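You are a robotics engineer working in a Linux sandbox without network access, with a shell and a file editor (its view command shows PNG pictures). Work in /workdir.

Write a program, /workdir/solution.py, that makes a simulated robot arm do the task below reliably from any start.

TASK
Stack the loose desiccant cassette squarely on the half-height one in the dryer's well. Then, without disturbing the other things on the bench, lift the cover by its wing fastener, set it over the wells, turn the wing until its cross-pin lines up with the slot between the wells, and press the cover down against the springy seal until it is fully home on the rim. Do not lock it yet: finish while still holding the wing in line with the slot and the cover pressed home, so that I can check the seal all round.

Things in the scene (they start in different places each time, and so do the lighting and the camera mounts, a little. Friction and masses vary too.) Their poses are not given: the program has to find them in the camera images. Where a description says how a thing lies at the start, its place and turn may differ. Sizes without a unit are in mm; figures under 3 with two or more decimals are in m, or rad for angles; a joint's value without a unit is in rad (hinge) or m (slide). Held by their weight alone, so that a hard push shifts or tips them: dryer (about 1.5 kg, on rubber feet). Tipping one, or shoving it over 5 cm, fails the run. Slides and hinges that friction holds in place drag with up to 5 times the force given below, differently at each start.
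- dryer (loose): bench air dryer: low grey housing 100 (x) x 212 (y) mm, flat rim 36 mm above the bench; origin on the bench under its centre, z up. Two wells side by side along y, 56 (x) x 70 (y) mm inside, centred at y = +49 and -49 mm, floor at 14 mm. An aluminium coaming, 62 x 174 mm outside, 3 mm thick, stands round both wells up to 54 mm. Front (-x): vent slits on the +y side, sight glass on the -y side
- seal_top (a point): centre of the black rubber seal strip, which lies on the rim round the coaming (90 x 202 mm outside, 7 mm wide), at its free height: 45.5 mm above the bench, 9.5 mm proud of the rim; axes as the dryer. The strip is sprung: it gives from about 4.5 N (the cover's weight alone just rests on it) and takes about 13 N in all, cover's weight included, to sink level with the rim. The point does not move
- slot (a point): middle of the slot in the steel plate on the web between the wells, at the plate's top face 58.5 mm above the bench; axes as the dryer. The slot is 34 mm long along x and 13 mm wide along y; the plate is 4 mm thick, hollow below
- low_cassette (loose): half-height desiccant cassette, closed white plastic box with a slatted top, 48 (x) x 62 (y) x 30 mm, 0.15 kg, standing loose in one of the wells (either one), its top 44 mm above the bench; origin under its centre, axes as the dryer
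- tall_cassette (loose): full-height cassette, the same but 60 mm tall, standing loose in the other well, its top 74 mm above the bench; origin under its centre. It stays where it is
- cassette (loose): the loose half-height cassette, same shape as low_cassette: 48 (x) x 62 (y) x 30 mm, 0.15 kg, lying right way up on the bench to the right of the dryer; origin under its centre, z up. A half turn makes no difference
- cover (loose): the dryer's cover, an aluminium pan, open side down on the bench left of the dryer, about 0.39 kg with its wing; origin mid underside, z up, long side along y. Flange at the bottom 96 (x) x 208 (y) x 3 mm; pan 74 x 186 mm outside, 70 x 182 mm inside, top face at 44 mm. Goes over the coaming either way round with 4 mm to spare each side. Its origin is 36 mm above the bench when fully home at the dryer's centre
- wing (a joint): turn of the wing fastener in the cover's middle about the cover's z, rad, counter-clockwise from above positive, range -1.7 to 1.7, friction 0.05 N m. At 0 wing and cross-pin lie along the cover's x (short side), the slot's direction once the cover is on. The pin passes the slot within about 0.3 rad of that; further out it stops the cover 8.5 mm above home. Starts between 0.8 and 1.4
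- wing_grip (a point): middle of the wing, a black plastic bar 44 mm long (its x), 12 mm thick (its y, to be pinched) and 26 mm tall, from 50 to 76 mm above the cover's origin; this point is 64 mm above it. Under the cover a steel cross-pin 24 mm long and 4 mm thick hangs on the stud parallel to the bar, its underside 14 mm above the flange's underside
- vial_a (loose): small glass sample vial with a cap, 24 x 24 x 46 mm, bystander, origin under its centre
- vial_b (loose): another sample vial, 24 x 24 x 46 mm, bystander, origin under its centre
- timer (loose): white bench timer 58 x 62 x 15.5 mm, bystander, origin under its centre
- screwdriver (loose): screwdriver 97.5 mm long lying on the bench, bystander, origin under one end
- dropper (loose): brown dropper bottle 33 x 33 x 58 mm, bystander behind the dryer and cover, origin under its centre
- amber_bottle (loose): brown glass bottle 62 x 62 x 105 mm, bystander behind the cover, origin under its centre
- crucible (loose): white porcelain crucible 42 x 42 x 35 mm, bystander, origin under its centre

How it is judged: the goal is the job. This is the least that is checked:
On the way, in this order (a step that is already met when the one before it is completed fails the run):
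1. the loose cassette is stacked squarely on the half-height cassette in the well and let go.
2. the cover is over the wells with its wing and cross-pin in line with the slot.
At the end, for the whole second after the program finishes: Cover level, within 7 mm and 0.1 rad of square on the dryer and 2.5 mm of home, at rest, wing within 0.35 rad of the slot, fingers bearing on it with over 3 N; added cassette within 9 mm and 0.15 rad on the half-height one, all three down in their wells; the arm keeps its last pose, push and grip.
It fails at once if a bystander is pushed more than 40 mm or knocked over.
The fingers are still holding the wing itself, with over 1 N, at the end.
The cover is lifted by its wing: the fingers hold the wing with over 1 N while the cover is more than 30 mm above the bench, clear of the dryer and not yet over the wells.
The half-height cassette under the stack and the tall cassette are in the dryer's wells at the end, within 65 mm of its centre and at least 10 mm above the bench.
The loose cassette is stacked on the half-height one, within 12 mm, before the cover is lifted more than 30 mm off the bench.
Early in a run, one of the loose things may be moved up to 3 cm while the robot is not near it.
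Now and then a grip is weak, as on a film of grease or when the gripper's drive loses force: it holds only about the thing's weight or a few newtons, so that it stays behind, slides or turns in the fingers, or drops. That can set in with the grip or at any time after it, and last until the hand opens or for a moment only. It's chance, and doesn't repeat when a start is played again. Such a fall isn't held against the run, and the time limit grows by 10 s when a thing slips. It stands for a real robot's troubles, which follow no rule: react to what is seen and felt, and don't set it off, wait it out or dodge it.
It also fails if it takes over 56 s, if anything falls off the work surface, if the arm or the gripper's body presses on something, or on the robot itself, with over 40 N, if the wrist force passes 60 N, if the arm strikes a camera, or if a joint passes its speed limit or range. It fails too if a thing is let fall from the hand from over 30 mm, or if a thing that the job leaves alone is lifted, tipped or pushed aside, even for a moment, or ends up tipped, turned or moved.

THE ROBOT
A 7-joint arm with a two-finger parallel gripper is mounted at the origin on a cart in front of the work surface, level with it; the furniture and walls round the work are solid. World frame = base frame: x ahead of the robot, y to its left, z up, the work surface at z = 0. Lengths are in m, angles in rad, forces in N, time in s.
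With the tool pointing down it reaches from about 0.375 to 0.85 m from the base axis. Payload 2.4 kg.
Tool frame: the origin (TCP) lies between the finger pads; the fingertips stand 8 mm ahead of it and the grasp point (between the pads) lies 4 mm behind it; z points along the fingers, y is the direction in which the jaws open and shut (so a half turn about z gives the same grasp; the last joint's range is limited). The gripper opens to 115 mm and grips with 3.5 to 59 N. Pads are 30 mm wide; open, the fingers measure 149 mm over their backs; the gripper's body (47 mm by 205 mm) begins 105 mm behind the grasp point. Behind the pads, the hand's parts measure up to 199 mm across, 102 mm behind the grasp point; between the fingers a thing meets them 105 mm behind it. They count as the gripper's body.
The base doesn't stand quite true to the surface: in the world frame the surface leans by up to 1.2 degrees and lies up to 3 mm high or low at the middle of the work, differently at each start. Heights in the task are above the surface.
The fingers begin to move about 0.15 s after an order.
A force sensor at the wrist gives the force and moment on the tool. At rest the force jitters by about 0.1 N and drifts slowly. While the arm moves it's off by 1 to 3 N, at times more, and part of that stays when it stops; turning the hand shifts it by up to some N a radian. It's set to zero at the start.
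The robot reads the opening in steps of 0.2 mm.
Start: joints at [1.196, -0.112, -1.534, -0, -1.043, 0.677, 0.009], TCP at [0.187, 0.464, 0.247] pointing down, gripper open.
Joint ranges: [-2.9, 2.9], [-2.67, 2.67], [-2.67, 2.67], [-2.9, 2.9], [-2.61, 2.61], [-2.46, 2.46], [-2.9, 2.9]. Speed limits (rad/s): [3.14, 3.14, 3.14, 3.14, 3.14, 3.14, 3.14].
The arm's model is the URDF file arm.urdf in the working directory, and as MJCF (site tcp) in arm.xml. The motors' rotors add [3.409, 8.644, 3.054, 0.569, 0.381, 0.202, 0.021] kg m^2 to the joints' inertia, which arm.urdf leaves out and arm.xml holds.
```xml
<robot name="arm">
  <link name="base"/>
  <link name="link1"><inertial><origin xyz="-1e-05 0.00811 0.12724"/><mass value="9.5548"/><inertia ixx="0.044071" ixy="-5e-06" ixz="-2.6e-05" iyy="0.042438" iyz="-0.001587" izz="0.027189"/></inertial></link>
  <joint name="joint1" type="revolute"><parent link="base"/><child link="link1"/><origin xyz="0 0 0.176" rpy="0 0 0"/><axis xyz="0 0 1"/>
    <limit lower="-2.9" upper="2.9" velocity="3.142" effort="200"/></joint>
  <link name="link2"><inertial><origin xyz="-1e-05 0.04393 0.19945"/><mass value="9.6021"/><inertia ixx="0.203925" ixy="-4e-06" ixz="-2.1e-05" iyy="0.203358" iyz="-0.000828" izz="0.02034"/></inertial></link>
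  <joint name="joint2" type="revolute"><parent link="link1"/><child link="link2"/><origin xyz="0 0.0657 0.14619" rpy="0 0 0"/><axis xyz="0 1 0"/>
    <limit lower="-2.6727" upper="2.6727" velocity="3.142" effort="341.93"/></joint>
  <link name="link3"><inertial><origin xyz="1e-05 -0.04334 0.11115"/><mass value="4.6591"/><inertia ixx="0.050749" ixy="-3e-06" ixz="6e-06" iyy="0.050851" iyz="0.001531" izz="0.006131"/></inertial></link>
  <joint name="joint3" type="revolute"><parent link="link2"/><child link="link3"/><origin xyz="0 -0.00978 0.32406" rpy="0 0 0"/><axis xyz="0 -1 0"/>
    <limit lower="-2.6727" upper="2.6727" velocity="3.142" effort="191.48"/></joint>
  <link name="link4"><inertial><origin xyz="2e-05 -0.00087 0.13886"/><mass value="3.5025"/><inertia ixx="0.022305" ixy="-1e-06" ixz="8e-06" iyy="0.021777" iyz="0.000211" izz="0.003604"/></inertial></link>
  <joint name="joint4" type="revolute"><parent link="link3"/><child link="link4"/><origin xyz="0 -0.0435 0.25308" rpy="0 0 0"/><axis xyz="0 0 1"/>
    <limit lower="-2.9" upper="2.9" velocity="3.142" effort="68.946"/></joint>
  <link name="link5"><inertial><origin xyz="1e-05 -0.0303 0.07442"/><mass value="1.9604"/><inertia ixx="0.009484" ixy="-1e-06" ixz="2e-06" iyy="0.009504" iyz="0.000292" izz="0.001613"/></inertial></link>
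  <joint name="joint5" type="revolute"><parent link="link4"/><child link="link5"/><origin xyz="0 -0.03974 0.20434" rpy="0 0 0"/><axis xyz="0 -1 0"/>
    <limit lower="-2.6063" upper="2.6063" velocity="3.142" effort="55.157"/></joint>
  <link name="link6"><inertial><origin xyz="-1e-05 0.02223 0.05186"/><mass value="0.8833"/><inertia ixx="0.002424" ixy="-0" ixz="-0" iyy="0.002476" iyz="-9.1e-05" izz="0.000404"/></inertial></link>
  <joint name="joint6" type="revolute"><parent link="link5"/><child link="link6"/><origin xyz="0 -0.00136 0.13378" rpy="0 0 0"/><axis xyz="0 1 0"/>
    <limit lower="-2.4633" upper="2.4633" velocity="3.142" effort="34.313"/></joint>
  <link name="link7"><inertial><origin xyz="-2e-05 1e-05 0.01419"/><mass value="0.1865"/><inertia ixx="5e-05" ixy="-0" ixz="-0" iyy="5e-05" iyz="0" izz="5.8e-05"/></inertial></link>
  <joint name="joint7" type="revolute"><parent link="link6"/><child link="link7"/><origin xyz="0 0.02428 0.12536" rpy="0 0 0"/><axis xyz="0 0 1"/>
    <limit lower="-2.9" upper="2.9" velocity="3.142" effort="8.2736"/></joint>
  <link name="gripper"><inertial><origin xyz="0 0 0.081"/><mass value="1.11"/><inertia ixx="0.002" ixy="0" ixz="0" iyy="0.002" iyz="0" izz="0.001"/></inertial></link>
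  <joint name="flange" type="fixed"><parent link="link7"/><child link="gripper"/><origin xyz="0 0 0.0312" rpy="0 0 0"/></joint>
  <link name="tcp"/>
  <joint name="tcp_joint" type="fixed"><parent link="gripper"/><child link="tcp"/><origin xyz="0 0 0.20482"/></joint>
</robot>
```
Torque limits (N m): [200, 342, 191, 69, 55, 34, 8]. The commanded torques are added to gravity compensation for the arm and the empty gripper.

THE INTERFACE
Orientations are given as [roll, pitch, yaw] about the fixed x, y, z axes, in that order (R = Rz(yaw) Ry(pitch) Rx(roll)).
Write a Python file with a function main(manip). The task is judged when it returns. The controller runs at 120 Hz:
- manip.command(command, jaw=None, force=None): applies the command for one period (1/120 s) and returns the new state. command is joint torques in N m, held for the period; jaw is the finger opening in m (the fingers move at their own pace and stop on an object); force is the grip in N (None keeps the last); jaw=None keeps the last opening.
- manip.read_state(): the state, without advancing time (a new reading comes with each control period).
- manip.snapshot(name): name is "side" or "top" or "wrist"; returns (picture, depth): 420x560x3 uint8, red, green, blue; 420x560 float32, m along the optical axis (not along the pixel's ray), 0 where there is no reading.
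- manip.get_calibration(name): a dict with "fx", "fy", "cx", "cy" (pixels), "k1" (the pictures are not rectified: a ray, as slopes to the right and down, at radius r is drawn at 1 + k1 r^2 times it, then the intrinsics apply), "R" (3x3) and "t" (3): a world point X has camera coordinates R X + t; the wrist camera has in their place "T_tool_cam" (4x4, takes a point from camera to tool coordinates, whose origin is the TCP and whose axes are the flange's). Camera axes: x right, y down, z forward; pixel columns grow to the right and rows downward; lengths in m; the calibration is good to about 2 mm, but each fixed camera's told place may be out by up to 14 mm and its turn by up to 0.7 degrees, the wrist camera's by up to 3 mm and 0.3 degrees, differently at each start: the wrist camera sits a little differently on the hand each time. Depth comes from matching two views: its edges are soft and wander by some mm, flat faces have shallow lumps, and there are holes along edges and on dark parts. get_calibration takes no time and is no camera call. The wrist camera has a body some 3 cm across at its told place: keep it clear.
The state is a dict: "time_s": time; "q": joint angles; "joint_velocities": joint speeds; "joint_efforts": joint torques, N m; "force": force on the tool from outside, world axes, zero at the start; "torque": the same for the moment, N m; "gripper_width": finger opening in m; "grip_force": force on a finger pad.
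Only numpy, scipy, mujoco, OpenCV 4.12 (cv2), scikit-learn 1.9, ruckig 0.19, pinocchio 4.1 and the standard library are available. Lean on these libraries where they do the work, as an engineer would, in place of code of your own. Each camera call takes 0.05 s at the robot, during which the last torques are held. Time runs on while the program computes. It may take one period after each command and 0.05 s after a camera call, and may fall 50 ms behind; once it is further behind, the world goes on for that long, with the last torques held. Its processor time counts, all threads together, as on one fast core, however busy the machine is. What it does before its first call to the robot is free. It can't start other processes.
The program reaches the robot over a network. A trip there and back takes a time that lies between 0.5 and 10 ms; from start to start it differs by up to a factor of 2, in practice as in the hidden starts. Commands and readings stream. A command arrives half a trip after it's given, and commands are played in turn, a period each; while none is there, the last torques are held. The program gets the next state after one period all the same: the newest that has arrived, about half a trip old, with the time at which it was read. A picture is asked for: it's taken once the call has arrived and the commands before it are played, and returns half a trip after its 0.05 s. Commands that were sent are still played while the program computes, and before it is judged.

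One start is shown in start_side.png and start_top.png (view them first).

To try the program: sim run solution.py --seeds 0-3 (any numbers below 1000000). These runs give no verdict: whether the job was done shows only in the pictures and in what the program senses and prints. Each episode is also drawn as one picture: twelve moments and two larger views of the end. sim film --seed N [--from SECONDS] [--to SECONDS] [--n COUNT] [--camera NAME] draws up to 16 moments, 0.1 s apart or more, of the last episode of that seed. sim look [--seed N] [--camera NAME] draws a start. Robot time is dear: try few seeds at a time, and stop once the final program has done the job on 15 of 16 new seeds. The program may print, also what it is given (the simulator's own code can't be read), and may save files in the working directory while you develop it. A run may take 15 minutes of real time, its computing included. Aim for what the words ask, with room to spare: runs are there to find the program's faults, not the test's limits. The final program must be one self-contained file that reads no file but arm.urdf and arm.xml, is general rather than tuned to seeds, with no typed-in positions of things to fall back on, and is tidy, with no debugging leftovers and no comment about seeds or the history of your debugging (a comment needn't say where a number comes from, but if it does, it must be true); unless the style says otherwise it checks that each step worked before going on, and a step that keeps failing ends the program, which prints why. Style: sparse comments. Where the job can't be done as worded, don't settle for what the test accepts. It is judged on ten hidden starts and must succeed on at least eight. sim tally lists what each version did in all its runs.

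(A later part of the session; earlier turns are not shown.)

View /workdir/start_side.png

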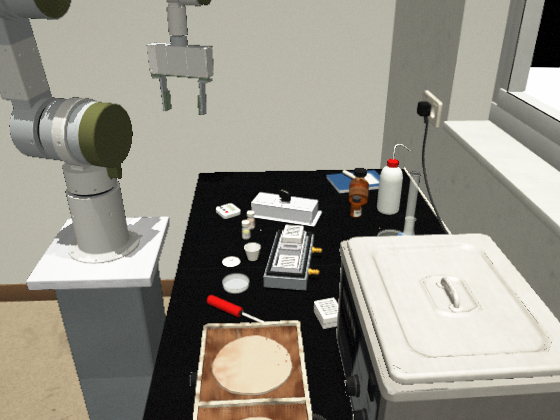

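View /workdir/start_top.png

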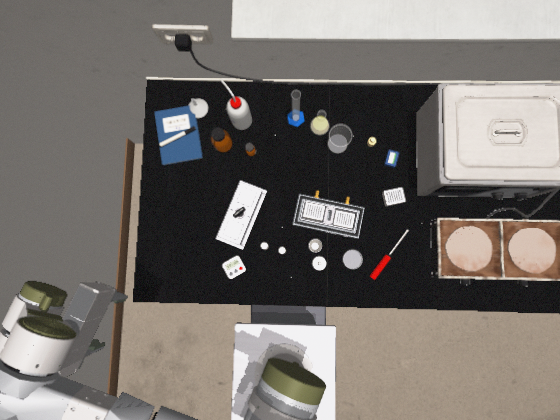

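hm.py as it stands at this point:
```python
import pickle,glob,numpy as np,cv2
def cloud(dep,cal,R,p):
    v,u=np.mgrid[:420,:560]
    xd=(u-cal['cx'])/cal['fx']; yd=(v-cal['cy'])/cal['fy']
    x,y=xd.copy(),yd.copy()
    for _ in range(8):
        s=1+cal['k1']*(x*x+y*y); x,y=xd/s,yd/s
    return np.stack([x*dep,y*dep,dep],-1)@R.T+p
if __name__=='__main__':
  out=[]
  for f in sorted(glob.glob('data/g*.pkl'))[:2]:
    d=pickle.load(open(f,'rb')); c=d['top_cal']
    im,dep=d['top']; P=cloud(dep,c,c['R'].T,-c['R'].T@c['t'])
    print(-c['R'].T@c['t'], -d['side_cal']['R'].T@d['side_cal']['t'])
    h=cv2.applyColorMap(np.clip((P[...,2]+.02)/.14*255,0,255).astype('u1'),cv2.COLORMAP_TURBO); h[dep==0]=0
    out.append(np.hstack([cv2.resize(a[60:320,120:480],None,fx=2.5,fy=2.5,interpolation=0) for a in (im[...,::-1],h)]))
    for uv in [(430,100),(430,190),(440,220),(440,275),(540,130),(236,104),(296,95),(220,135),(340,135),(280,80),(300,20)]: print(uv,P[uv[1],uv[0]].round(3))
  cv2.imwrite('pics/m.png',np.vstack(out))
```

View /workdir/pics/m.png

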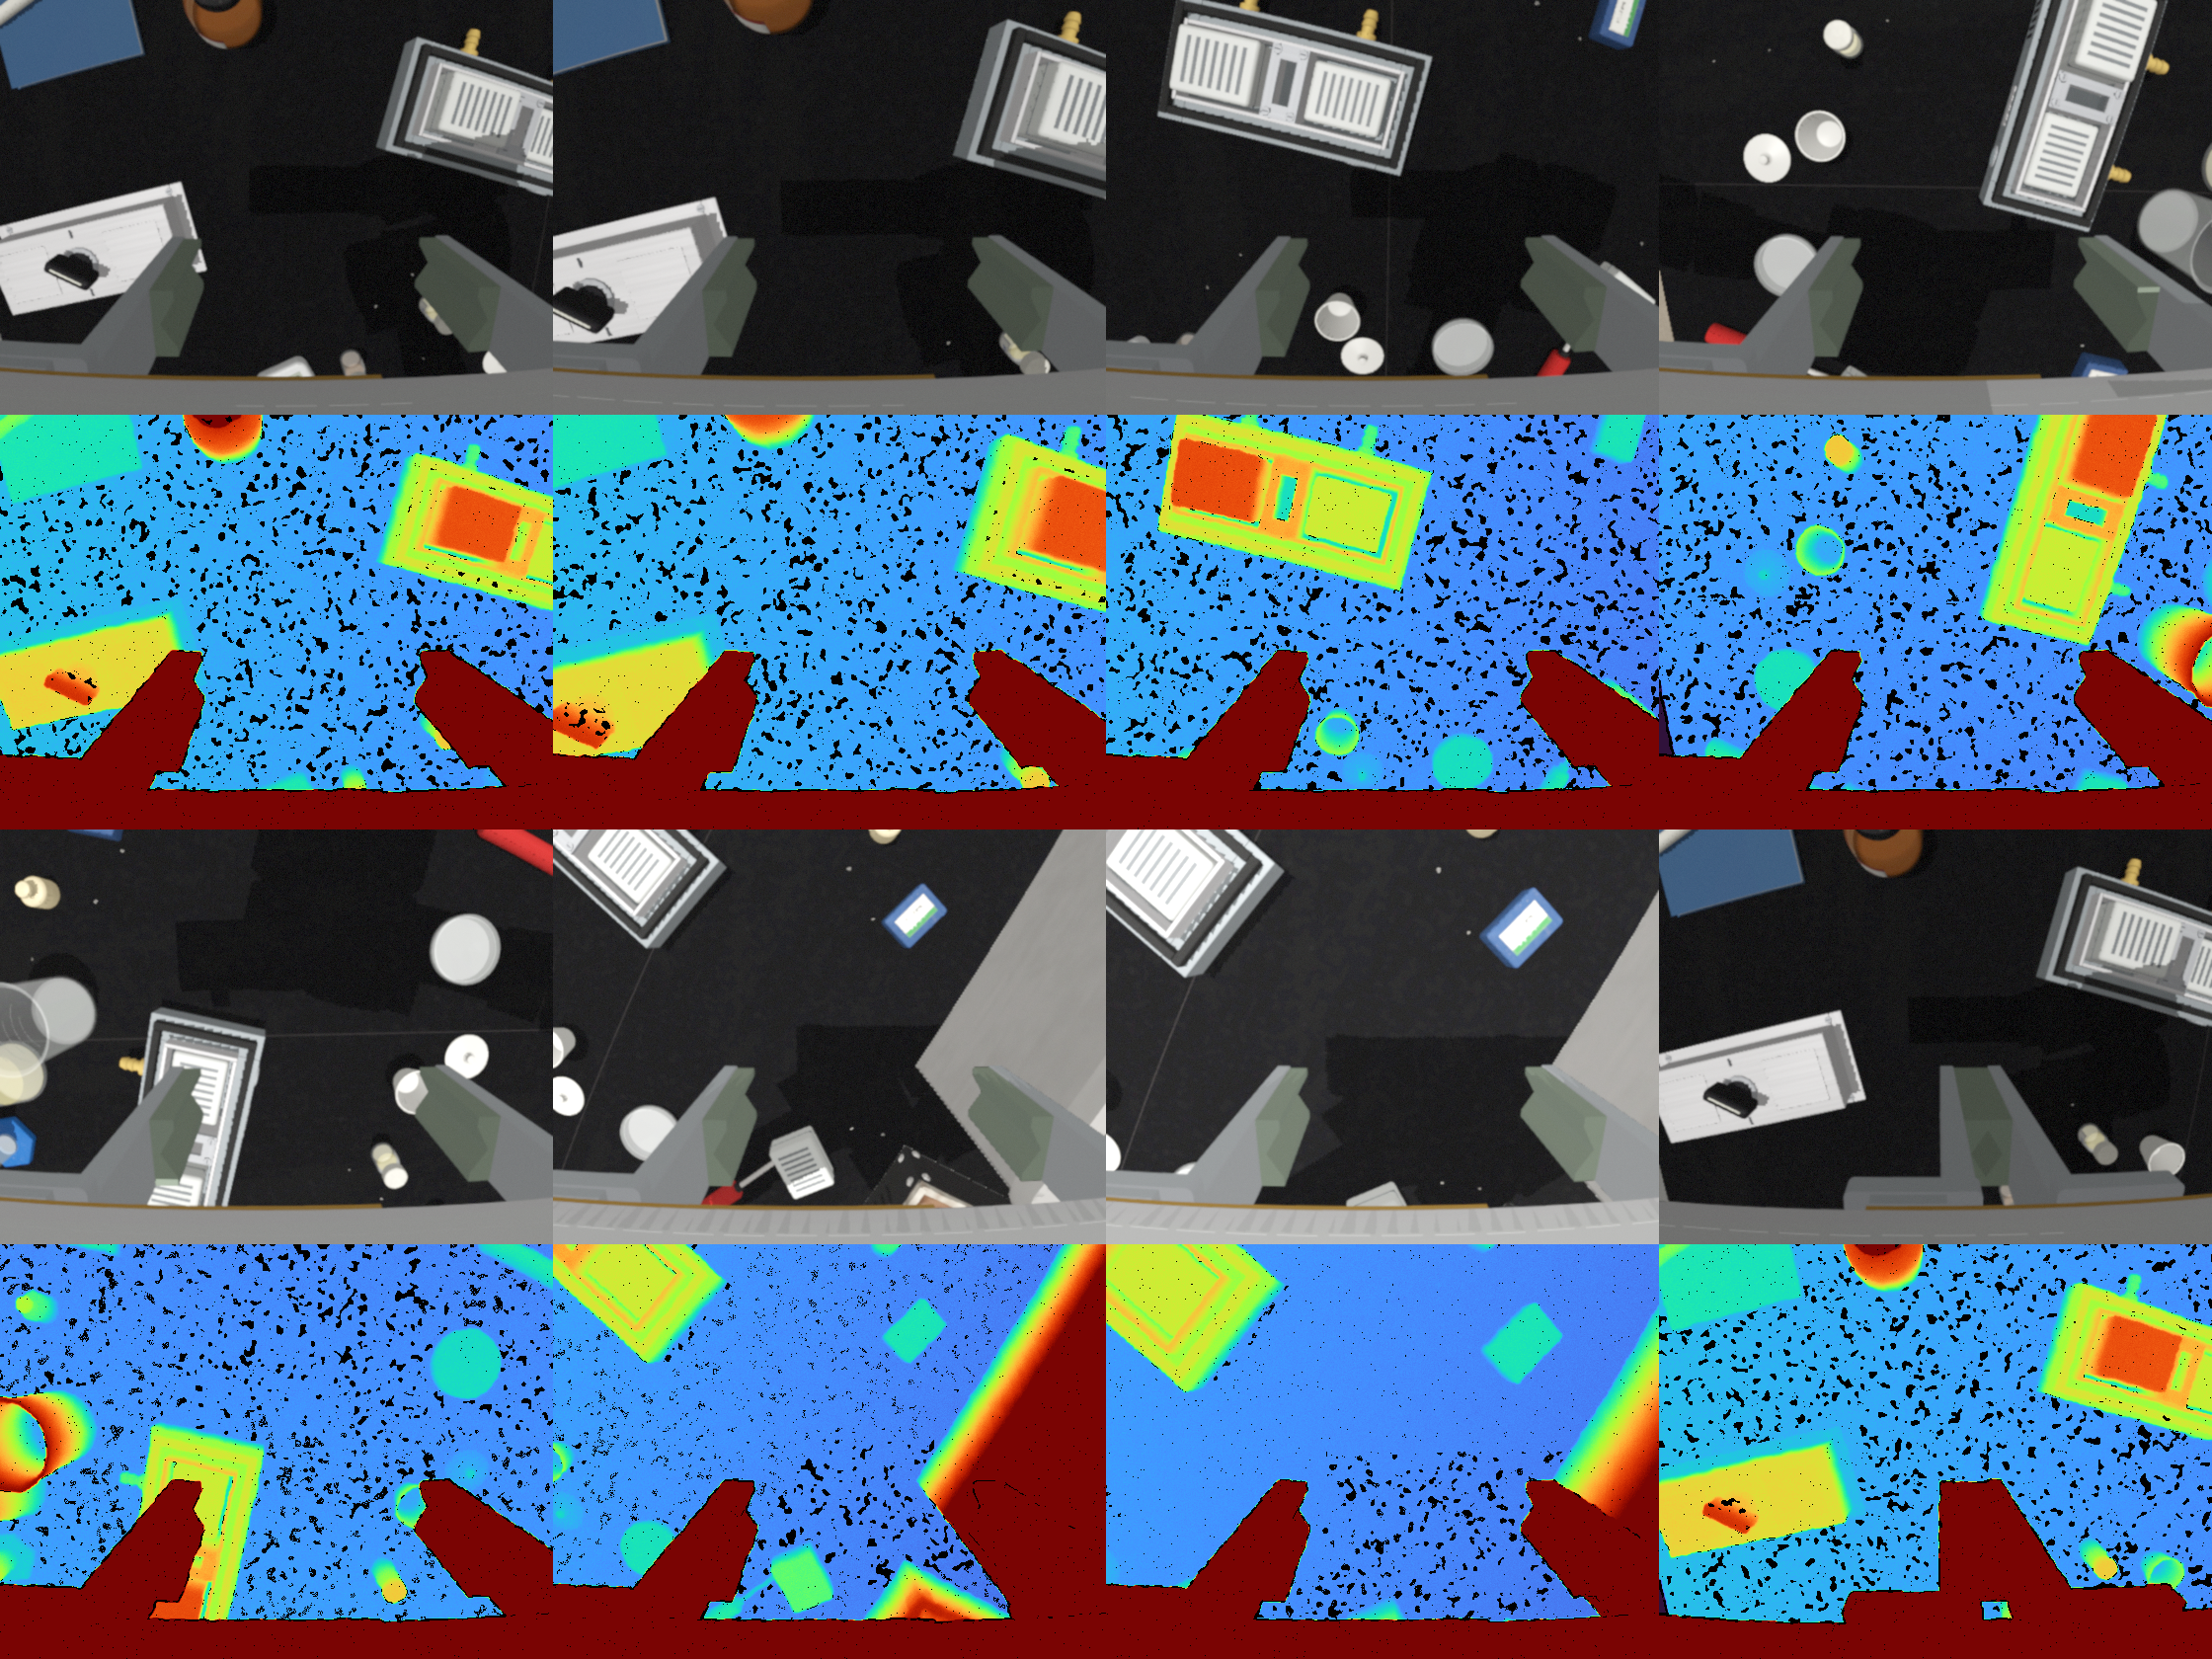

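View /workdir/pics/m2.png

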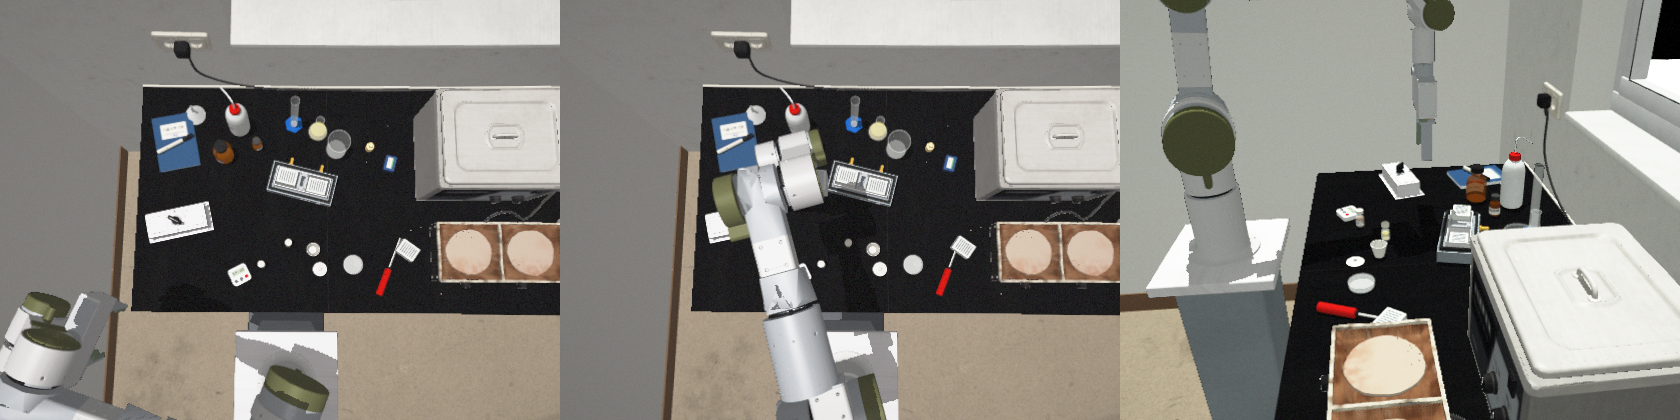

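```bash
cd /workdir; cat > ortho.py <<'E'
import pickle,numpy as np,cv2
from hm import cloud
out,L=pickle.load(open('data/t1.pkl','rb'))
ims=[]
for i,c0 in [(1,(.49,.32)),(3,(.64,-.07)),(4,(.64,-.07)),(6,(.42,-.36))]:
    n,im,dep,c,(p,R),q=out[i]
    T=c['T_tool_cam'];P=cloud(dep,c,R@T[:3,:3],p+R@T[:3,3])
    X=P[(dep>0)&(abs(P[...,2])<.02)]
    k=np.ones(len(X),bool)
    for t in (.006,.003,.002,.0015):
        A=np.c_[X[:,:2],np.ones(len(X))]; w=np.linalg.lstsq(A[k],X[k,2],rcond=None)[0]; r=X[:,2]-A@w; k=abs(r)<t
    print(i,w,w@[.55,-.1,1],r[k].std())
    m=dep>0; X=P[m]; h=X[:,2]-X[:,:2]@w[:2]-w[2]; o=np.argsort(h); X=X[o];h=h[o];C=im[m][o]
    u=(-(X[:,1]-c0[1])*3000+400).astype(int); v=(-(X[:,0]-c0[0])*3000+230).astype(int)
    k=(u>0)&(u<797)&(v>0)&(v<457)&(h<.1)
    a=np.zeros((460,800,3),'u1');b=a.copy()
    col=cv2.applyColorMap(np.clip(h/.08*255,0,255).astype('u1')[:,None],cv2.COLORMAP_TURBO)[:,0]
    for du in range(3):
      for dv in range(3):
        a[v[k]+dv,u[k]+du]=col[k]; b[v[k]+dv,u[k]+du]=C[k][:,::-1]
    ims.append(np.hstack([a,b]))
    hh=h[k]; hist,e=np.histogram(hh*1e3,np.arange(10,90,1)); print([(int(x),int(y)) for x,y in zip(e,hist) if y>100])
cv2.imwrite('pics/m.png',np.vstack(ims))
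n,im,dep,c,(p,R),q=out[-1];T=c['T_tool_cam'];P=cloud(dep,c,T[:3,:3],T[:3,3])*1e3
for v in range(236,420,8): print(v,P[v,298].round(1),P[v,328].round(1),P[v,230].round(1))
E
python ortho.py
```

View /workdir/pics/m.png

```text
1 [-0.00133041  0.01499469  0.00453878] 0.002307579709295504 0.0006758981474393938
[(41, 133), (42, 663), (43, 3139), (44, 4147), (45, 1842), (46, 310), (47, 104), (74, 140), (75, 174)]
3 [-0.0014327   0.01488319  0.00564119] 0.003364884223358703 0.0006692713324706726
[(13, 173), (14, 303), (15, 249), (16, 132), (17, 114), (18, 131), (19, 134), (20, 134), (21, 122), (23, 130), (24, 158), (25, 181), (26, 209), (27, 160), (28, 164), (29, 154), (30, 159), (31, 133), (32, 169), (33, 171), (34, 292), (35, 1167), (36, 1884), (37, 1130), (38, 639), (39, 516), (40, 484), (41, 446), (42, 709), (43, 1987), (44, 3274), (45, 2928), (46, 1418), (47, 342), (48, 187), (49, 256), (50, 246), (51, 316), (52, 411), (53, 625), (54, 486), (55, 190), (56, 182), (57, 373), (58, 790), (59, 617), (60, 229), (71, 107), (72, 384), (73, 1751), (74, 2381), (75, 725)]
4 [-0.00453048  0.01044459  0.00666982] 0.0031336009423640404 0.0006692603385419201
[(12, 107), (13, 177), (14, 265), (15, 165), (16, 123), (18, 134), (19, 131), (20, 104), (21, 143), (22, 116), (23, 146), (24, 163), (25, 206), (26, 205), (27, 169), (28, 120), (29, 121), (30, 117), (31, 124), (32, 122), (33, 158), (34, 285), (35, 724), (36, 1195), (37, 781), (38, 470), (39, 401), (40, 409), (41, 521), (42, 846), (43, 2007), (44, 2989), (45, 2428), (46, 1123), (47, 378), (48, 273), (49, 310), (50, 345), (51, 383), (52, 473), (53, 583), (54, 459), (55, 185), (56, 183), (57, 379), (58, 829), (59, 570), (60, 209), (61, 117), (64, 111), (67, 105), (68, 108), (70, 117), (71, 160), (72, 427), (73, 1672), (74, 2093), (75, 649)]
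6 [-0.00323678  0.01404317  0.00721821] 0.004033660553628543 0.0006807261311852297
[(12, 108), (13, 117), (26, 102), (27, 125), (28, 333), (29, 964), (30, 835), (31, 169)]
236 [ 44.9  -4.3 193.6] [ 45.6 -34.9 195.7] [ 45.   64.3 193.8]
244 [-12.    8.3  -0.5] [-11.4  -6.8   1.2] [ 53.3  64.5 193.2]
252 [-12.1   9.1 -12.4] [-11.4  -5.2 -10.3] [ -74.2   20.5 -184.8]
260 [-12.7   9.8 -24.3] [-11.3  -3.8 -20.7] [ 70.6  64.9 193.1]
268 [-12.9  10.4 -33.9] [-11.4  -2.5 -30.3] [ 79.1  65.1 192.5]
276 [-12.9  10.9 -42.2] [-11.9  -1.2 -40. ] [ 88.2  65.4 192.8]
284 [-12.8  11.3 -49.5] [-12.   -0.2 -47.8] [ 96.9  65.6 192.1]
292 [-12.1  11.6 -54.8] [-11.5   0.6 -53.7] [106.5  66.  193.2]
300 [-12.3  12.  -61.6] [ -9.3   0.7 -55.7] [116.   66.4 193.6]
308 [-12.4  12.3 -67.5] [ -5.7   0.5 -55. ] [ -74.2   20.5 -184.8]
316 [-12.3  12.7 -72.7] [  9.4  -3.  -33.5] [ -74.2   20.5 -184.8]
324 [-12.4  13.  -77.9] [ 10.6  -2.4 -38.1] [143.8  67.1 192.3]
332 [-12.4  13.2 -82.4] [ 11.8  -1.9 -42.5] [153.8  67.4 192.6]
340 [-12.3  13.5 -86.6] [ -74.2   20.5 -184.8] [164.6  68.  194. ]
348 [-12.5  13.7 -90.9] [ 11.5  -0.3 -54.5] [172.7  67.9 190.8]
356 [ -18.2   14.5 -103. ] [ 14.4  -0.3 -55.4] [ -17.7   31.  -102.3]
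364 [ -18.4   14.8 -106.4] [196.6 -41.1 195.3] [ -17.1   30.7 -104.7]
372 [ -17.2   14.8 -107.8] [ -74.2   20.5 -184.8] [ -16.7   30.5 -107.2]
380 [ -14.5   14.7 -107.2] [ -74.2   20.5 -184.8] [ -16.3   30.3 -109.6]
388 [ -21.1   15.5 -118.3] [ -21.1    9.5 -118.4] [ -20.6   29.3 -117.7]
396 [ -21.4   15.7 -121. ] [ -21.4    9.8 -121.2] [ -21.9   28.8 -121.7]
404 [ -21.1   15.8 -123. ] [ -21.7   10.2 -123.7] [ -20.3   28.8 -122.1]
412 [ -20.9   15.9 -124.9] [ -20.3   10.2 -124.3] [ -20.6   28.6 -124.6]
```

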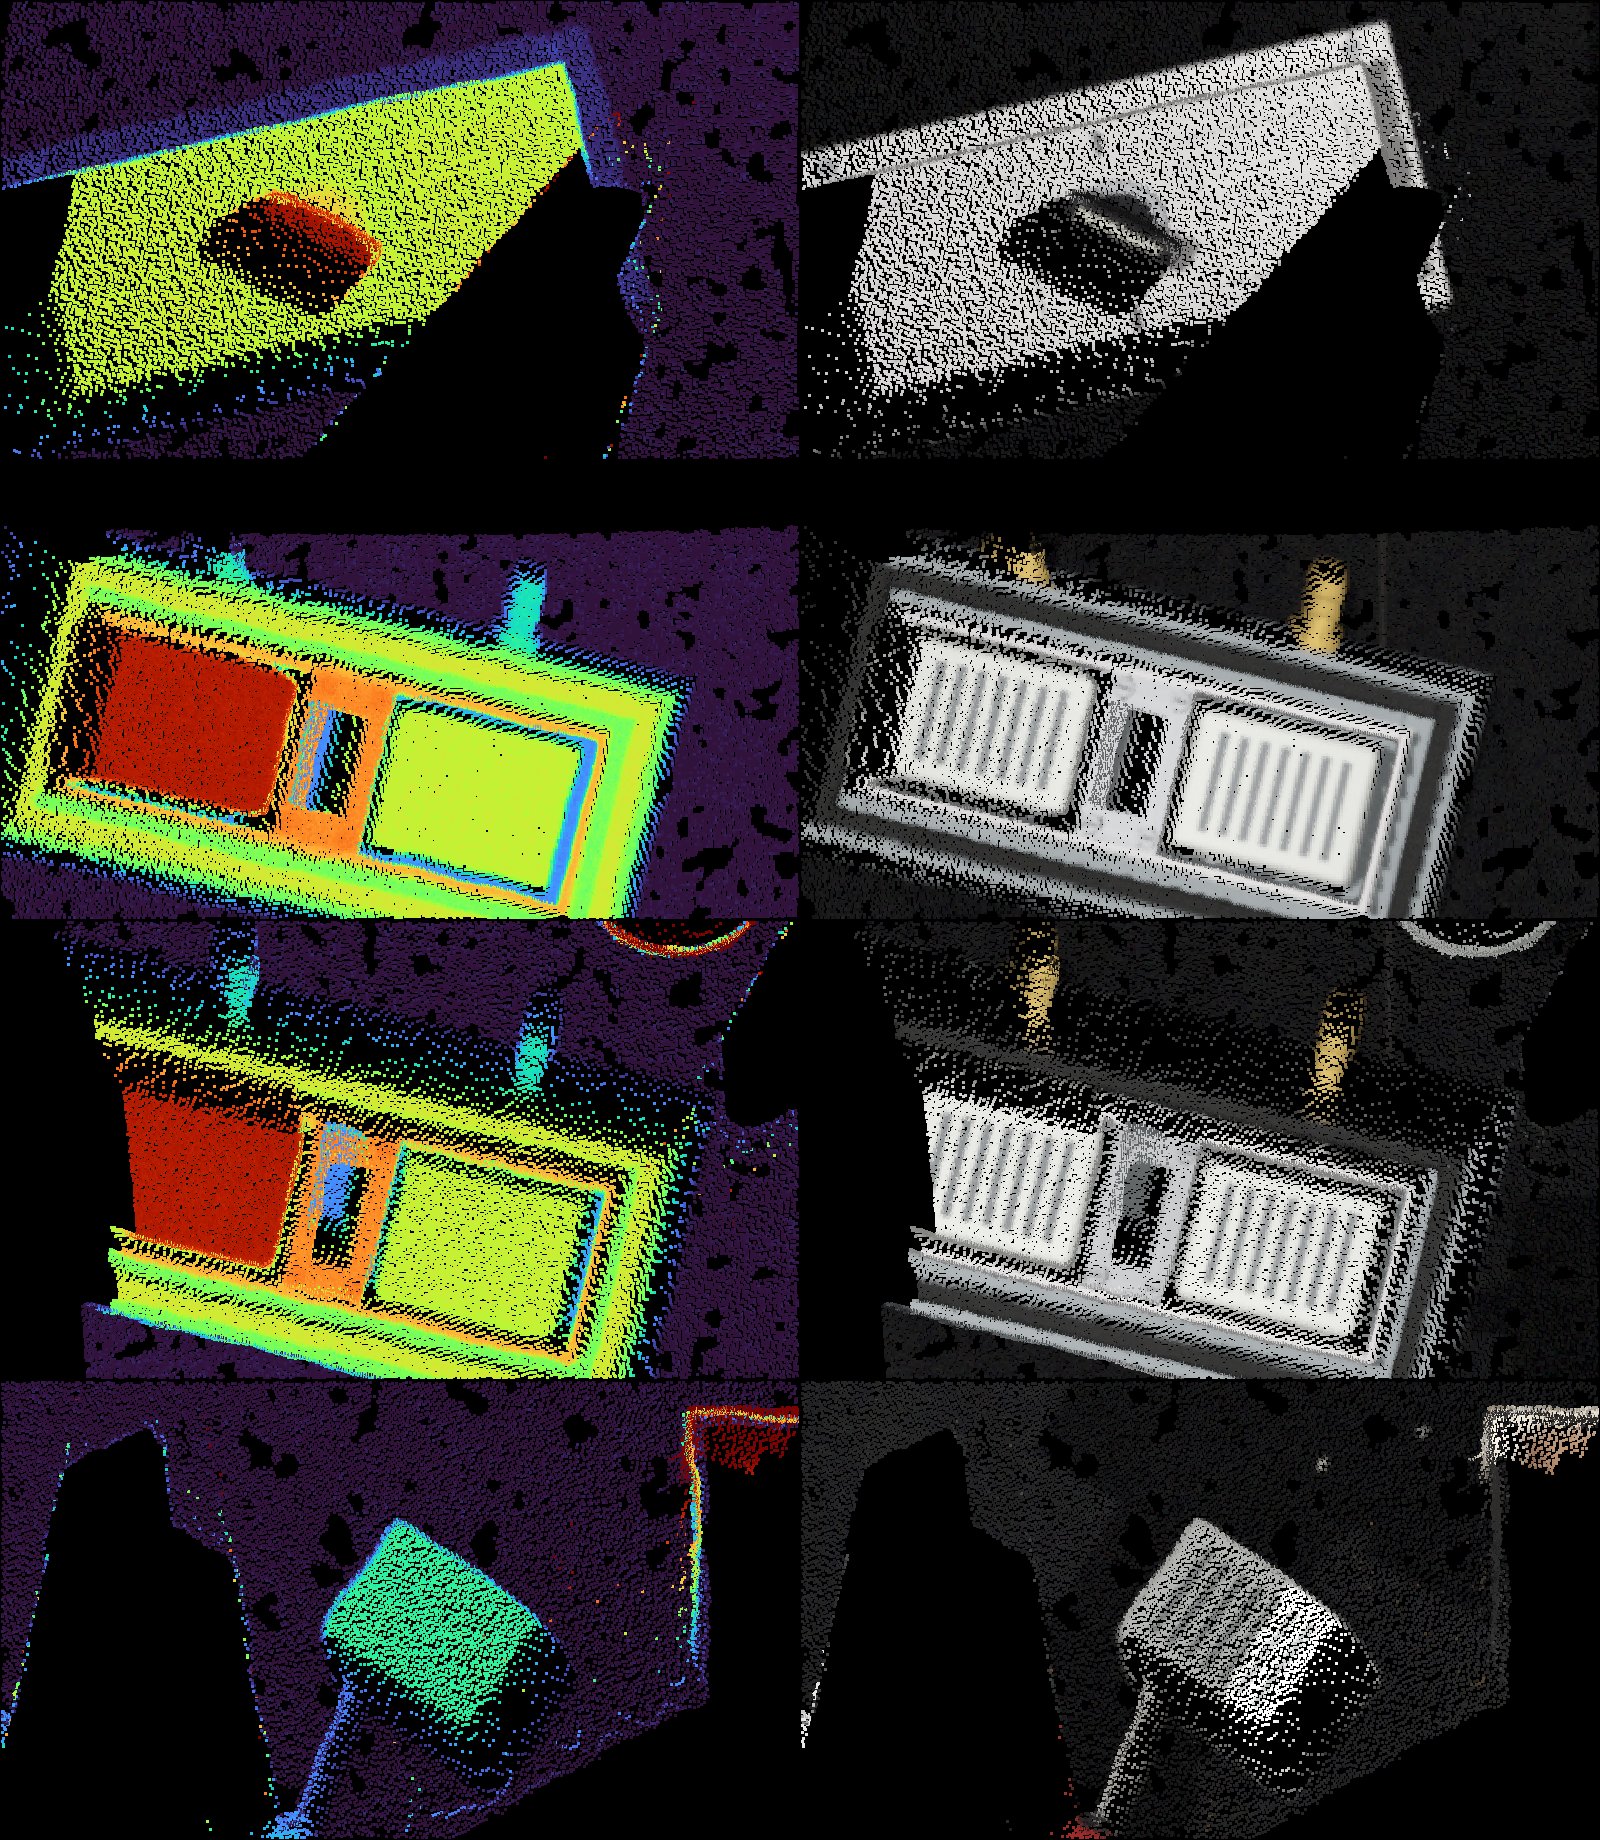

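```bash
cd /workdir; cat > solution.py <<'E'
"""Stack the loose cassette in the dryer, then seat the cover by its wing and hold it home."""
import cv2
import numpy as np
import pinocchio as pin
from ruckig import InputParameter, Ruckig, Trajectory
from scipy.optimize import least_squares

cv2.setNumThreads(1)

MM = 1e-3
DT = 1 / 120
UP = np.array([0.0, 0.0, 1.0])
DOWN = np.diag([-1.0, 1.0, -1.0, 1.0])
inv, norm = np.linalg.inv, np.linalg.norm


class Setback(Exception):
    """A step did not work."""


# Geometry

def place(x=0.0, y=0.0, z=0.0, yaw=0.0):
    c, s = np.cos(yaw), np.sin(yaw)
    return np.array([[c, -s, 0, x], [s, c, 0, y], [0, 0, 1, z], [0, 0, 0, 1]])


def twist(v):
    T = place(*v[:3])
    T[:3, :3] = pin.exp3(np.array(v[3:], float))
    return T


def apply(T, points):
    return points @ T[:3, :3].T + T[:3, 3]


def wrap(angle, period=np.pi):
    return (angle + period / 2) % period - period / 2


def lean_of(up):
    axis = np.cross(UP, up)
    return axis / max(norm(axis), 1e-9) * np.arctan2(norm(axis), up[2])


def tilt_of(T):
    return norm(lean_of(T[:3, 2]))


def yaw_of(T):
    R = pin.exp3(-lean_of(T[:3, 2])) @ T[:3, :3]
    return np.arctan2(R[1, 0], R[0, 0])


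def levelled(T):
    return place(*T[:3, 3], yaw_of(T)) if tilt_of(T) < 0.04 else T


def box(size_x, size_y, z0, z1, x=0, y=0):
    return [MM * np.array([[x - size_x / 2, y - size_y / 2, z0], [x + size_x / 2, y + size_y / 2, z1]])]


def ring(outer_x, outer_y, inner_x, inner_y, z0, z1):
    walls = []
    for side in (-1, 1):
        walls += box((outer_x - inner_x) / 2, outer_y, z0, z1, x=side * (outer_x + inner_x) / 4)
        walls += box(inner_x, (outer_y - inner_y) / 2, z0, z1, y=side * (outer_y + inner_y) / 4)
    return walls


def distance(points, T, boxes):
    """Signed distance from each point to a set of boxes posed at T."""
    local = apply(inv(T), points)
    best = np.full(len(points), np.inf)
    for low, high in boxes:
        d = np.maximum(low - local, local - high)
        best = np.minimum(best, norm(np.maximum(d, 0), axis=1) + np.minimum(d.max(axis=1), 0))
    return best


CASSETTE = box(48, 62, 0, 30)
COVER = box(96, 208, 0, 3) + box(74, 186, 0, 44)
HOUSING = (box(56, 168, 0, 14) + ring(100, 212, 56, 168, 0, 36) + ring(90, 202, 76, 188, 36, 45.5)
           + ring(62, 174, 56, 168, 36, 54) + ring(62, 28, 34, 13, 54.5, 58.5))
HAND_BODY = box(47, 205, -205, -102) + box(90, 90, -330, -205)


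def dryer_model(low_side, stacked=False):
    return (HOUSING + box(48, 62, 14, 74 if stacked else 44, y=49 * low_side)
            + box(48, 62, 14, 74, y=-49 * low_side))


def fingers(opening, margin=0):
    y = opening / MM / 2 + 8.5
    return [b for side in (-1, 1) for b in box(30 + 2 * margin, 17 + 2 * margin, -102, 8 + margin, y=side * y)]


# Vision

def pixel_rays(cal):
    v, u = np.mgrid[:420, :560].astype(np.float32)
    drawn = np.dstack([(u - cal["cx"]) / cal["fx"], (v - cal["cy"]) / cal["fy"]]).astype(np.float32)
    r2, scale = (drawn ** 2).sum(axis=2), 1.0
    for _ in range(5):
        scale = 1 + np.float32(cal["k1"]) * r2 / scale ** 2
    return np.dstack([drawn / scale[..., None], np.ones_like(u)])


def blur(image, sigma):
    return cv2.GaussianBlur(image.astype(np.float32), (0, 0), sigma)


def grow(mask, size):
    return cv2.dilate(mask.astype(np.uint8), np.ones((size, size), np.uint8)) > 0


def plane_frame(points):
    centre = points.mean(axis=0, dtype=float)
    normal = np.linalg.eigh(np.cov(points.T))[1][:, 0]
    return twist(np.r_[centre, lean_of(normal * np.sign(normal[2]))])


class View:
    """A colour and depth picture taken from a known camera pose."""

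    EDGE_BLUR = 1.5  # px

    def __init__(self, picture, depth, cal, rays, camera):
        self.picture, self.depth, self.cal, self.rays = picture, depth, cal, rays
        self.valid = depth > 0
        self.set_camera(camera)

    def set_camera(self, camera):
        self.camera = camera
        self.points = cv2.transform(self.rays * self.depth[..., None], camera[:3])
        self.height = self.points[..., 2]

    def ignore_hand(self, tool, opening):
        depth = self.render([(tool, fingers(opening, 3) + HAND_BODY[:1])], np.s_[:, :])
        self.valid &= ~grow(np.isfinite(depth) | self.valid & (self.depth < 0.11), 5)

    def cloud(self, step):
        return self.points[::step, ::step][self.valid[::step, ::step]]

    def bench(self):
        points = self.cloud(5)
        points = points[abs(points[:, 2]) < 0.04]
        if len(points) < 500:
            raise Setback("the bench is not in view")
        T = place(z=np.median(points[:, 2]))
        for band in (15, 8, 5, 3, 2.5):
            T = plane_frame(points[abs(apply(inv(T), points)[:, 2]) < band * MM])
        return T

    def flat(self):
        """Pixels of raised faces that look roughly upward."""
        weight = np.maximum(blur(self.valid, 1.5), 1e-3)
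        smooth = blur(self.points * self.valid[..., None], 1.5) / weight[..., None]
        n = np.cross(cv2.Sobel(smooth, -1, 1, 0), cv2.Sobel(smooth, -1, 0, 1))
        return (weight > 0.6) & (n[..., 2] ** 2 > 0.55 * (n ** 2).sum(axis=2)) & (smooth[..., 2] > 12 * MM)

    def rectangles(self, mask, size, level=True):
        """Blobs of the mask that measure about size (mm), as (misfit, frame), best first."""
        mask = cv2.morphologyEx(mask.astype(np.uint8), cv2.MORPH_CLOSE, np.ones((2, 2), np.uint8))
        mask = cv2.morphologyEx(mask, cv2.MORPH_OPEN, np.ones((5, 5), np.uint8))
        count, labels, stats, _ = cv2.connectedComponentsWithStats(mask, connectivity=4)
        found = []
        for i in range(1, count):
            u, v, w, h, area = stats[i]
            if area < 60:
                continue
            roi = np.s_[v:v + h, u:u + w]
            points = self.points[roi][(labels[roi] == i) & self.valid[roi]][::1 + area // 3000]
            if len(points) < 40:
                continue
            T = place(*np.median(points, axis=0)) if level else plane_frame(points)
            centre, sides, angle = cv2.minAreaRect(apply(inv(T), points)[:, :2].astype(np.float32))
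            misfit = abs(np.sort(sides) / MM - size).max()
            if misfit < 12 + 0.08 * size[1]:
                found.append((misfit, T @ place(*centre, 0, np.radians(angle + 90 * (sides[0] > sides[1])))))
        return sorted(found, key=lambda item: item[0])

    def window(self, T, boxes, pad):
        low, high = np.min(boxes, axis=(0, 1)), np.max(boxes, axis=(0, 1))
        corners = np.array(np.meshgrid(*zip(low, high))).reshape(3, -1).T
        X = apply(inv(self.camera) @ T, corners)
        xy = np.clip(X[:, :2] / np.maximum(X[:, 2:], 0.01), -1, 1)
        xy *= 1 + self.cal["k1"] * (xy ** 2).sum(axis=1, keepdims=True)
        uv = xy * [self.cal["fx"], self.cal["fy"]] + [self.cal["cx"], self.cal["cy"]]
        (u0, v0), (u1, v1) = np.clip([uv.min(axis=0) - pad, uv.max(axis=0) + pad], 0, [560, 420]).astype(int)
        return np.s_[v0:v1, u0:u1]

    def render(self, bodies, roi):
        """Depth of posed box sets by ray casting; infinite where there are none."""
        rays = self.rays[roi]
        depth = np.full(rays.shape[:2], np.inf, np.float32)
        for T, boxes in bodies:
            eye = inv(T) @ self.camera
            slopes = [1 / (c + np.float32(1e-9)) for c in cv2.split(cv2.transform(rays, eye[:3, :3]))]
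            for corners in (np.array(boxes) - eye[:3, 3]).astype(np.float32):
                near, far = np.float32(0), depth
                for (low, high), slope in zip(corners.T, slopes):
                    a, b = low * slope, high * slope
                    near, far = np.maximum(near, np.minimum(a, b)), np.minimum(far, np.maximum(a, b))
                np.copyto(depth, near, where=near < far)
        return depth

    def fit(self, T, boxes, others=()):
        """Align a box model with the depth picture; returns its pose and the share that agrees."""
        roi = self.window(T, boxes, 20)
        seen, valid, rays = self.depth[roi], self.valid[roi], self.rays[roi]
        if valid.sum() < 500:
            return T, 0.0
        floor = self.camera[2, 3] / np.maximum(-rays @ self.camera[2, :3].astype(np.float32), 1e-3)
        behind = np.minimum(floor.astype(np.float32), self.render(others, roi))
        for sigma in (5, 4, 3, 2, 1.5, 1, 1, 1):
            own = self.render([(T, boxes)], roi)
            model = blur(np.minimum(own, behind), self.EDGE_BLUR)
            usable = valid & (seen > cv2.erode(model, np.ones((13, 13), np.uint8)) - (4 + 4 * sigma) * MM)
            weight = blur(usable, sigma)
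            use = usable & (weight > 0.5) & (blur(own < behind, sigma + 1) > 0.05)
            use[::2, ::2] = use[1::2, 1::2] = False
            if use.sum() < 200:
                return T, 0.0
            error = blur((seen - model) * usable, sigma)[use] / weight[use]
            smooth = blur(model, sigma)
            du, dv = (cv2.Sobel(smooth, -1, *order)[use] / 8 for order in ((1, 0), (0, 1)))
            ray, z = rays[use], smooth[use]
            nx, ny = -du * self.cal["fx"] / z, -dv * self.cal["fy"] / z
            normal = np.c_[nx, ny, 1 - nx * ray[:, 0] - ny * ray[:, 1]]
            local = inv(T) @ self.camera
            normal = normal @ local[:3, :3].T
            J = np.c_[normal, np.cross(apply(local, ray * z[:, None]), normal)]
            scale = np.hypot(1.0 * MM, 0.5 * np.hypot(du, dv)) * sigma
            w = 1 / (scale * (1 + (error / (2.5 * scale)) ** 2)) ** 2
            T = T @ twist(np.linalg.solve((J.T * w) @ J + np.diag([1e5] * 3 + [1e3] * 3), (J.T * w) @ error))
        slope = np.hypot(cv2.Sobel(model, -1, 1, 0), cv2.Sobel(model, -1, 0, 1)) / 8
        shown = valid & (own < behind)
        self.dbg = (seen - model) * valid
        return T, (shown & (abs(seen - model) < 3 * MM + 1.5 * slope)).sum() / max(shown.sum(), 300)
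E
cat > off1.py <<'E'
import pickle,time
from solution import *
np.set_printoptions(linewidth=200,suppress=True,precision=2)
out,L=pickle.load(open('data/t1.pkl','rb'))
ims=[]
for i in (3,4,5,1,6):
    n,im,dep,c,(p,R),q=out[i]
    tool=np.eye(4);tool[:3,:3]=R;tool[:3,3]=p
    rays=pixel_rays(c)
    t=time.process_time()
    v=View(im,dep,c,rays,tool@c['T_tool_cam']); v.ignore_hand(tool,.115)
    B=v.bench(); B=B@place(*(inv(B)@[0,0,0,1])[:2]); v.set_camera(inv(B)@v.camera)
    t1=time.process_time()
    if i in(3,4,5):
        r=v.rectangles(v.valid&(v.height>.028),(100,212)); m=dryer_model(-1); dz=0
        if r: T0=r[0][1]; T0=place(*T0[:2,3],0,wrap(yaw_of(T0)))
    else:
        size,m,h=((74,186),COVER,.044) if i==1 else ((48,62),CASSETTE,.03)
        r=v.rectangles(v.flat(),size,False); T0=r[0][1]@place(z=-h)
    t2=time.process_time()
    print(i,[x[0] for x in r],T0[:3,3]*1e3,yaw_of(T0))
    for d in (np.zeros(6),[.004,-.004,.002,0,0,.04]):
        t3=time.process_time()
        T,s=v.fit(T0@twist(d),m); print('   ',(B@T)[:3,3]*1e3,T[2,3]*1e3,round(yaw_of(T),4),lean_of(T[:3,2])*1e3,s,'t',np.array([t1-t,t2-t1,time.process_time()-t3])*1e3)
    a=np.zeros((420,560,3),'u1'); g=cv2.applyColorMap(np.clip(v.dbg/.01*128+128,0,255).astype('u1'),cv2.COLORMAP_TURBO)[:210*2,:560]; g=cv2.resize(g,None,fx=1.5,fy=1.5,interpolation=0)[:420,:560];a[:g.shape[0],:g.shape[1]]=g; ims.append(a)
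cv2.imwrite('pics/m.png',np.vstack([np.hstack(ims[:3]),np.hstack(ims[3:]+[a*0])]))
# friction regression
m=pin.buildModelFromUrdf('arm.urdf');m.gravity.setZero();d=m.createData()
t=L[:,0];q=L[:,8:15];v=L[:,15:22];tau=L[:,22:29]
from scipy.signal import savgol_filter as sg
a=sg(v,9,2,deriv=1,delta=1/120,axis=0)
ID=np.array([pin.rnea(m,d,q[i],v[i],a[i]).copy()+a[i]*np.array([3.409,8.644,3.054,.569,.381,.202,.021]) for i in range(len(t))])
r=np.roll(sg(tau,9,2,axis=0),2,0)-ID
for j in range(7):
    k=abs(v[:,j])>.03
    if k.sum()<20: continue
    A=np.c_[np.sign(v[k,j]),v[k,j],np.ones(k.sum())]; w=np.linalg.lstsq(A,r[k,j],rcond=None)[0]; print(j,w,(r[k,j]-A@w).std())
E
OMP_NUM_THREADS=1 OPENBLAS_NUM_THREADS=1 python off1.py
```

View /workdir/pics/m.png

```text
3 [np.float64(7.696212828159332)] [615.69 -48.76   0.  ] -0.24657396268911214
    [615.91 -47.01   4.15] 0.0882784922167112 -0.2406 [-1.03  3.53  0.  ] 0.9638390932051993 t [14.24  2.9  90.14]
    [615.91 -47.     4.15] 0.08763247893708431 -0.2405 [-0.91  3.68  0.  ] 0.9638390932051993 t [14.24  2.9  80.23]
4 [np.float64(17.620833218097687)] [626.86 -52.97   0.  ] -0.24028317672018143
    [618.77 -49.24   3.38] 0.036916452701187465 -0.2385 [-0.3   4.12  0.  ] 0.9665724381625441 t [ 9.49  3.43 75.24]
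    [620.24 -49.39   3.5 ] 0.16498530896439229 -0.2074 [ 0.83  7.59 -0.  ] 0.7782348143682848 t [ 9.49  3.43 75.85]
5 [] [626.86 -52.97   0.  ] -0.24028317672018143
    [618.85 -43.61   4.8 ] 0.601492459924327 -0.2413 [ 7.76  1.09 -0.  ] 0.9711560299795594 t [ 9.24  2.75 52.42]
    [625.33 -45.29   4.93] 0.7275267341659247 -0.2127 [29.96 22.79 -0.  ] 0.5460975902170003 t [ 9.24  2.75 50.67]
1 [np.float64(4.938258767127991)] [489.5  349.43   0.44] 0.22765869459925595
    [489.85 348.31   9.42] 0.29168581221186385 0.2208 [-2.38  7.07  0.  ] 0.8962652604204291 t [12.49 20.59 23.61]
    [489.86 348.31   9.42] 0.28963164186312856 0.2207 [-2.37  6.99  0.  ] 0.8962802455760203 t [12.49 20.59 23.56]
6 [np.float64(5.228370010852814)] [605.12 -95.02  14.22] 2.9158876206767057
    [ 602.03 -101.61   18.97] 15.122106988446637 2.9366 [85.82 76.82 -0.  ] 0.7890839856145547 t [ 8.95 15.91  8.42]
    [602.87 -93.86  18.71] 14.750119055066085 3.0031 [28.64 33.18 -0.  ] 0.8349849202929772 t [ 8.95 15.91  8.34]
0 [8.55 4.65 0.04] 0.8246472152845356
1 [15.31 13.7   0.03] 4.873669821625893
2 [ 8.63  9.31 -0.09] 1.735783847765986
4 [ 1.88  1.09 -0.01] 0.14199725502047447
5 [1.33 0.73 0.  ] 0.06699127334291011
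6 [ 0.3   0.24 -0.  ] 0.004961528803085774
```

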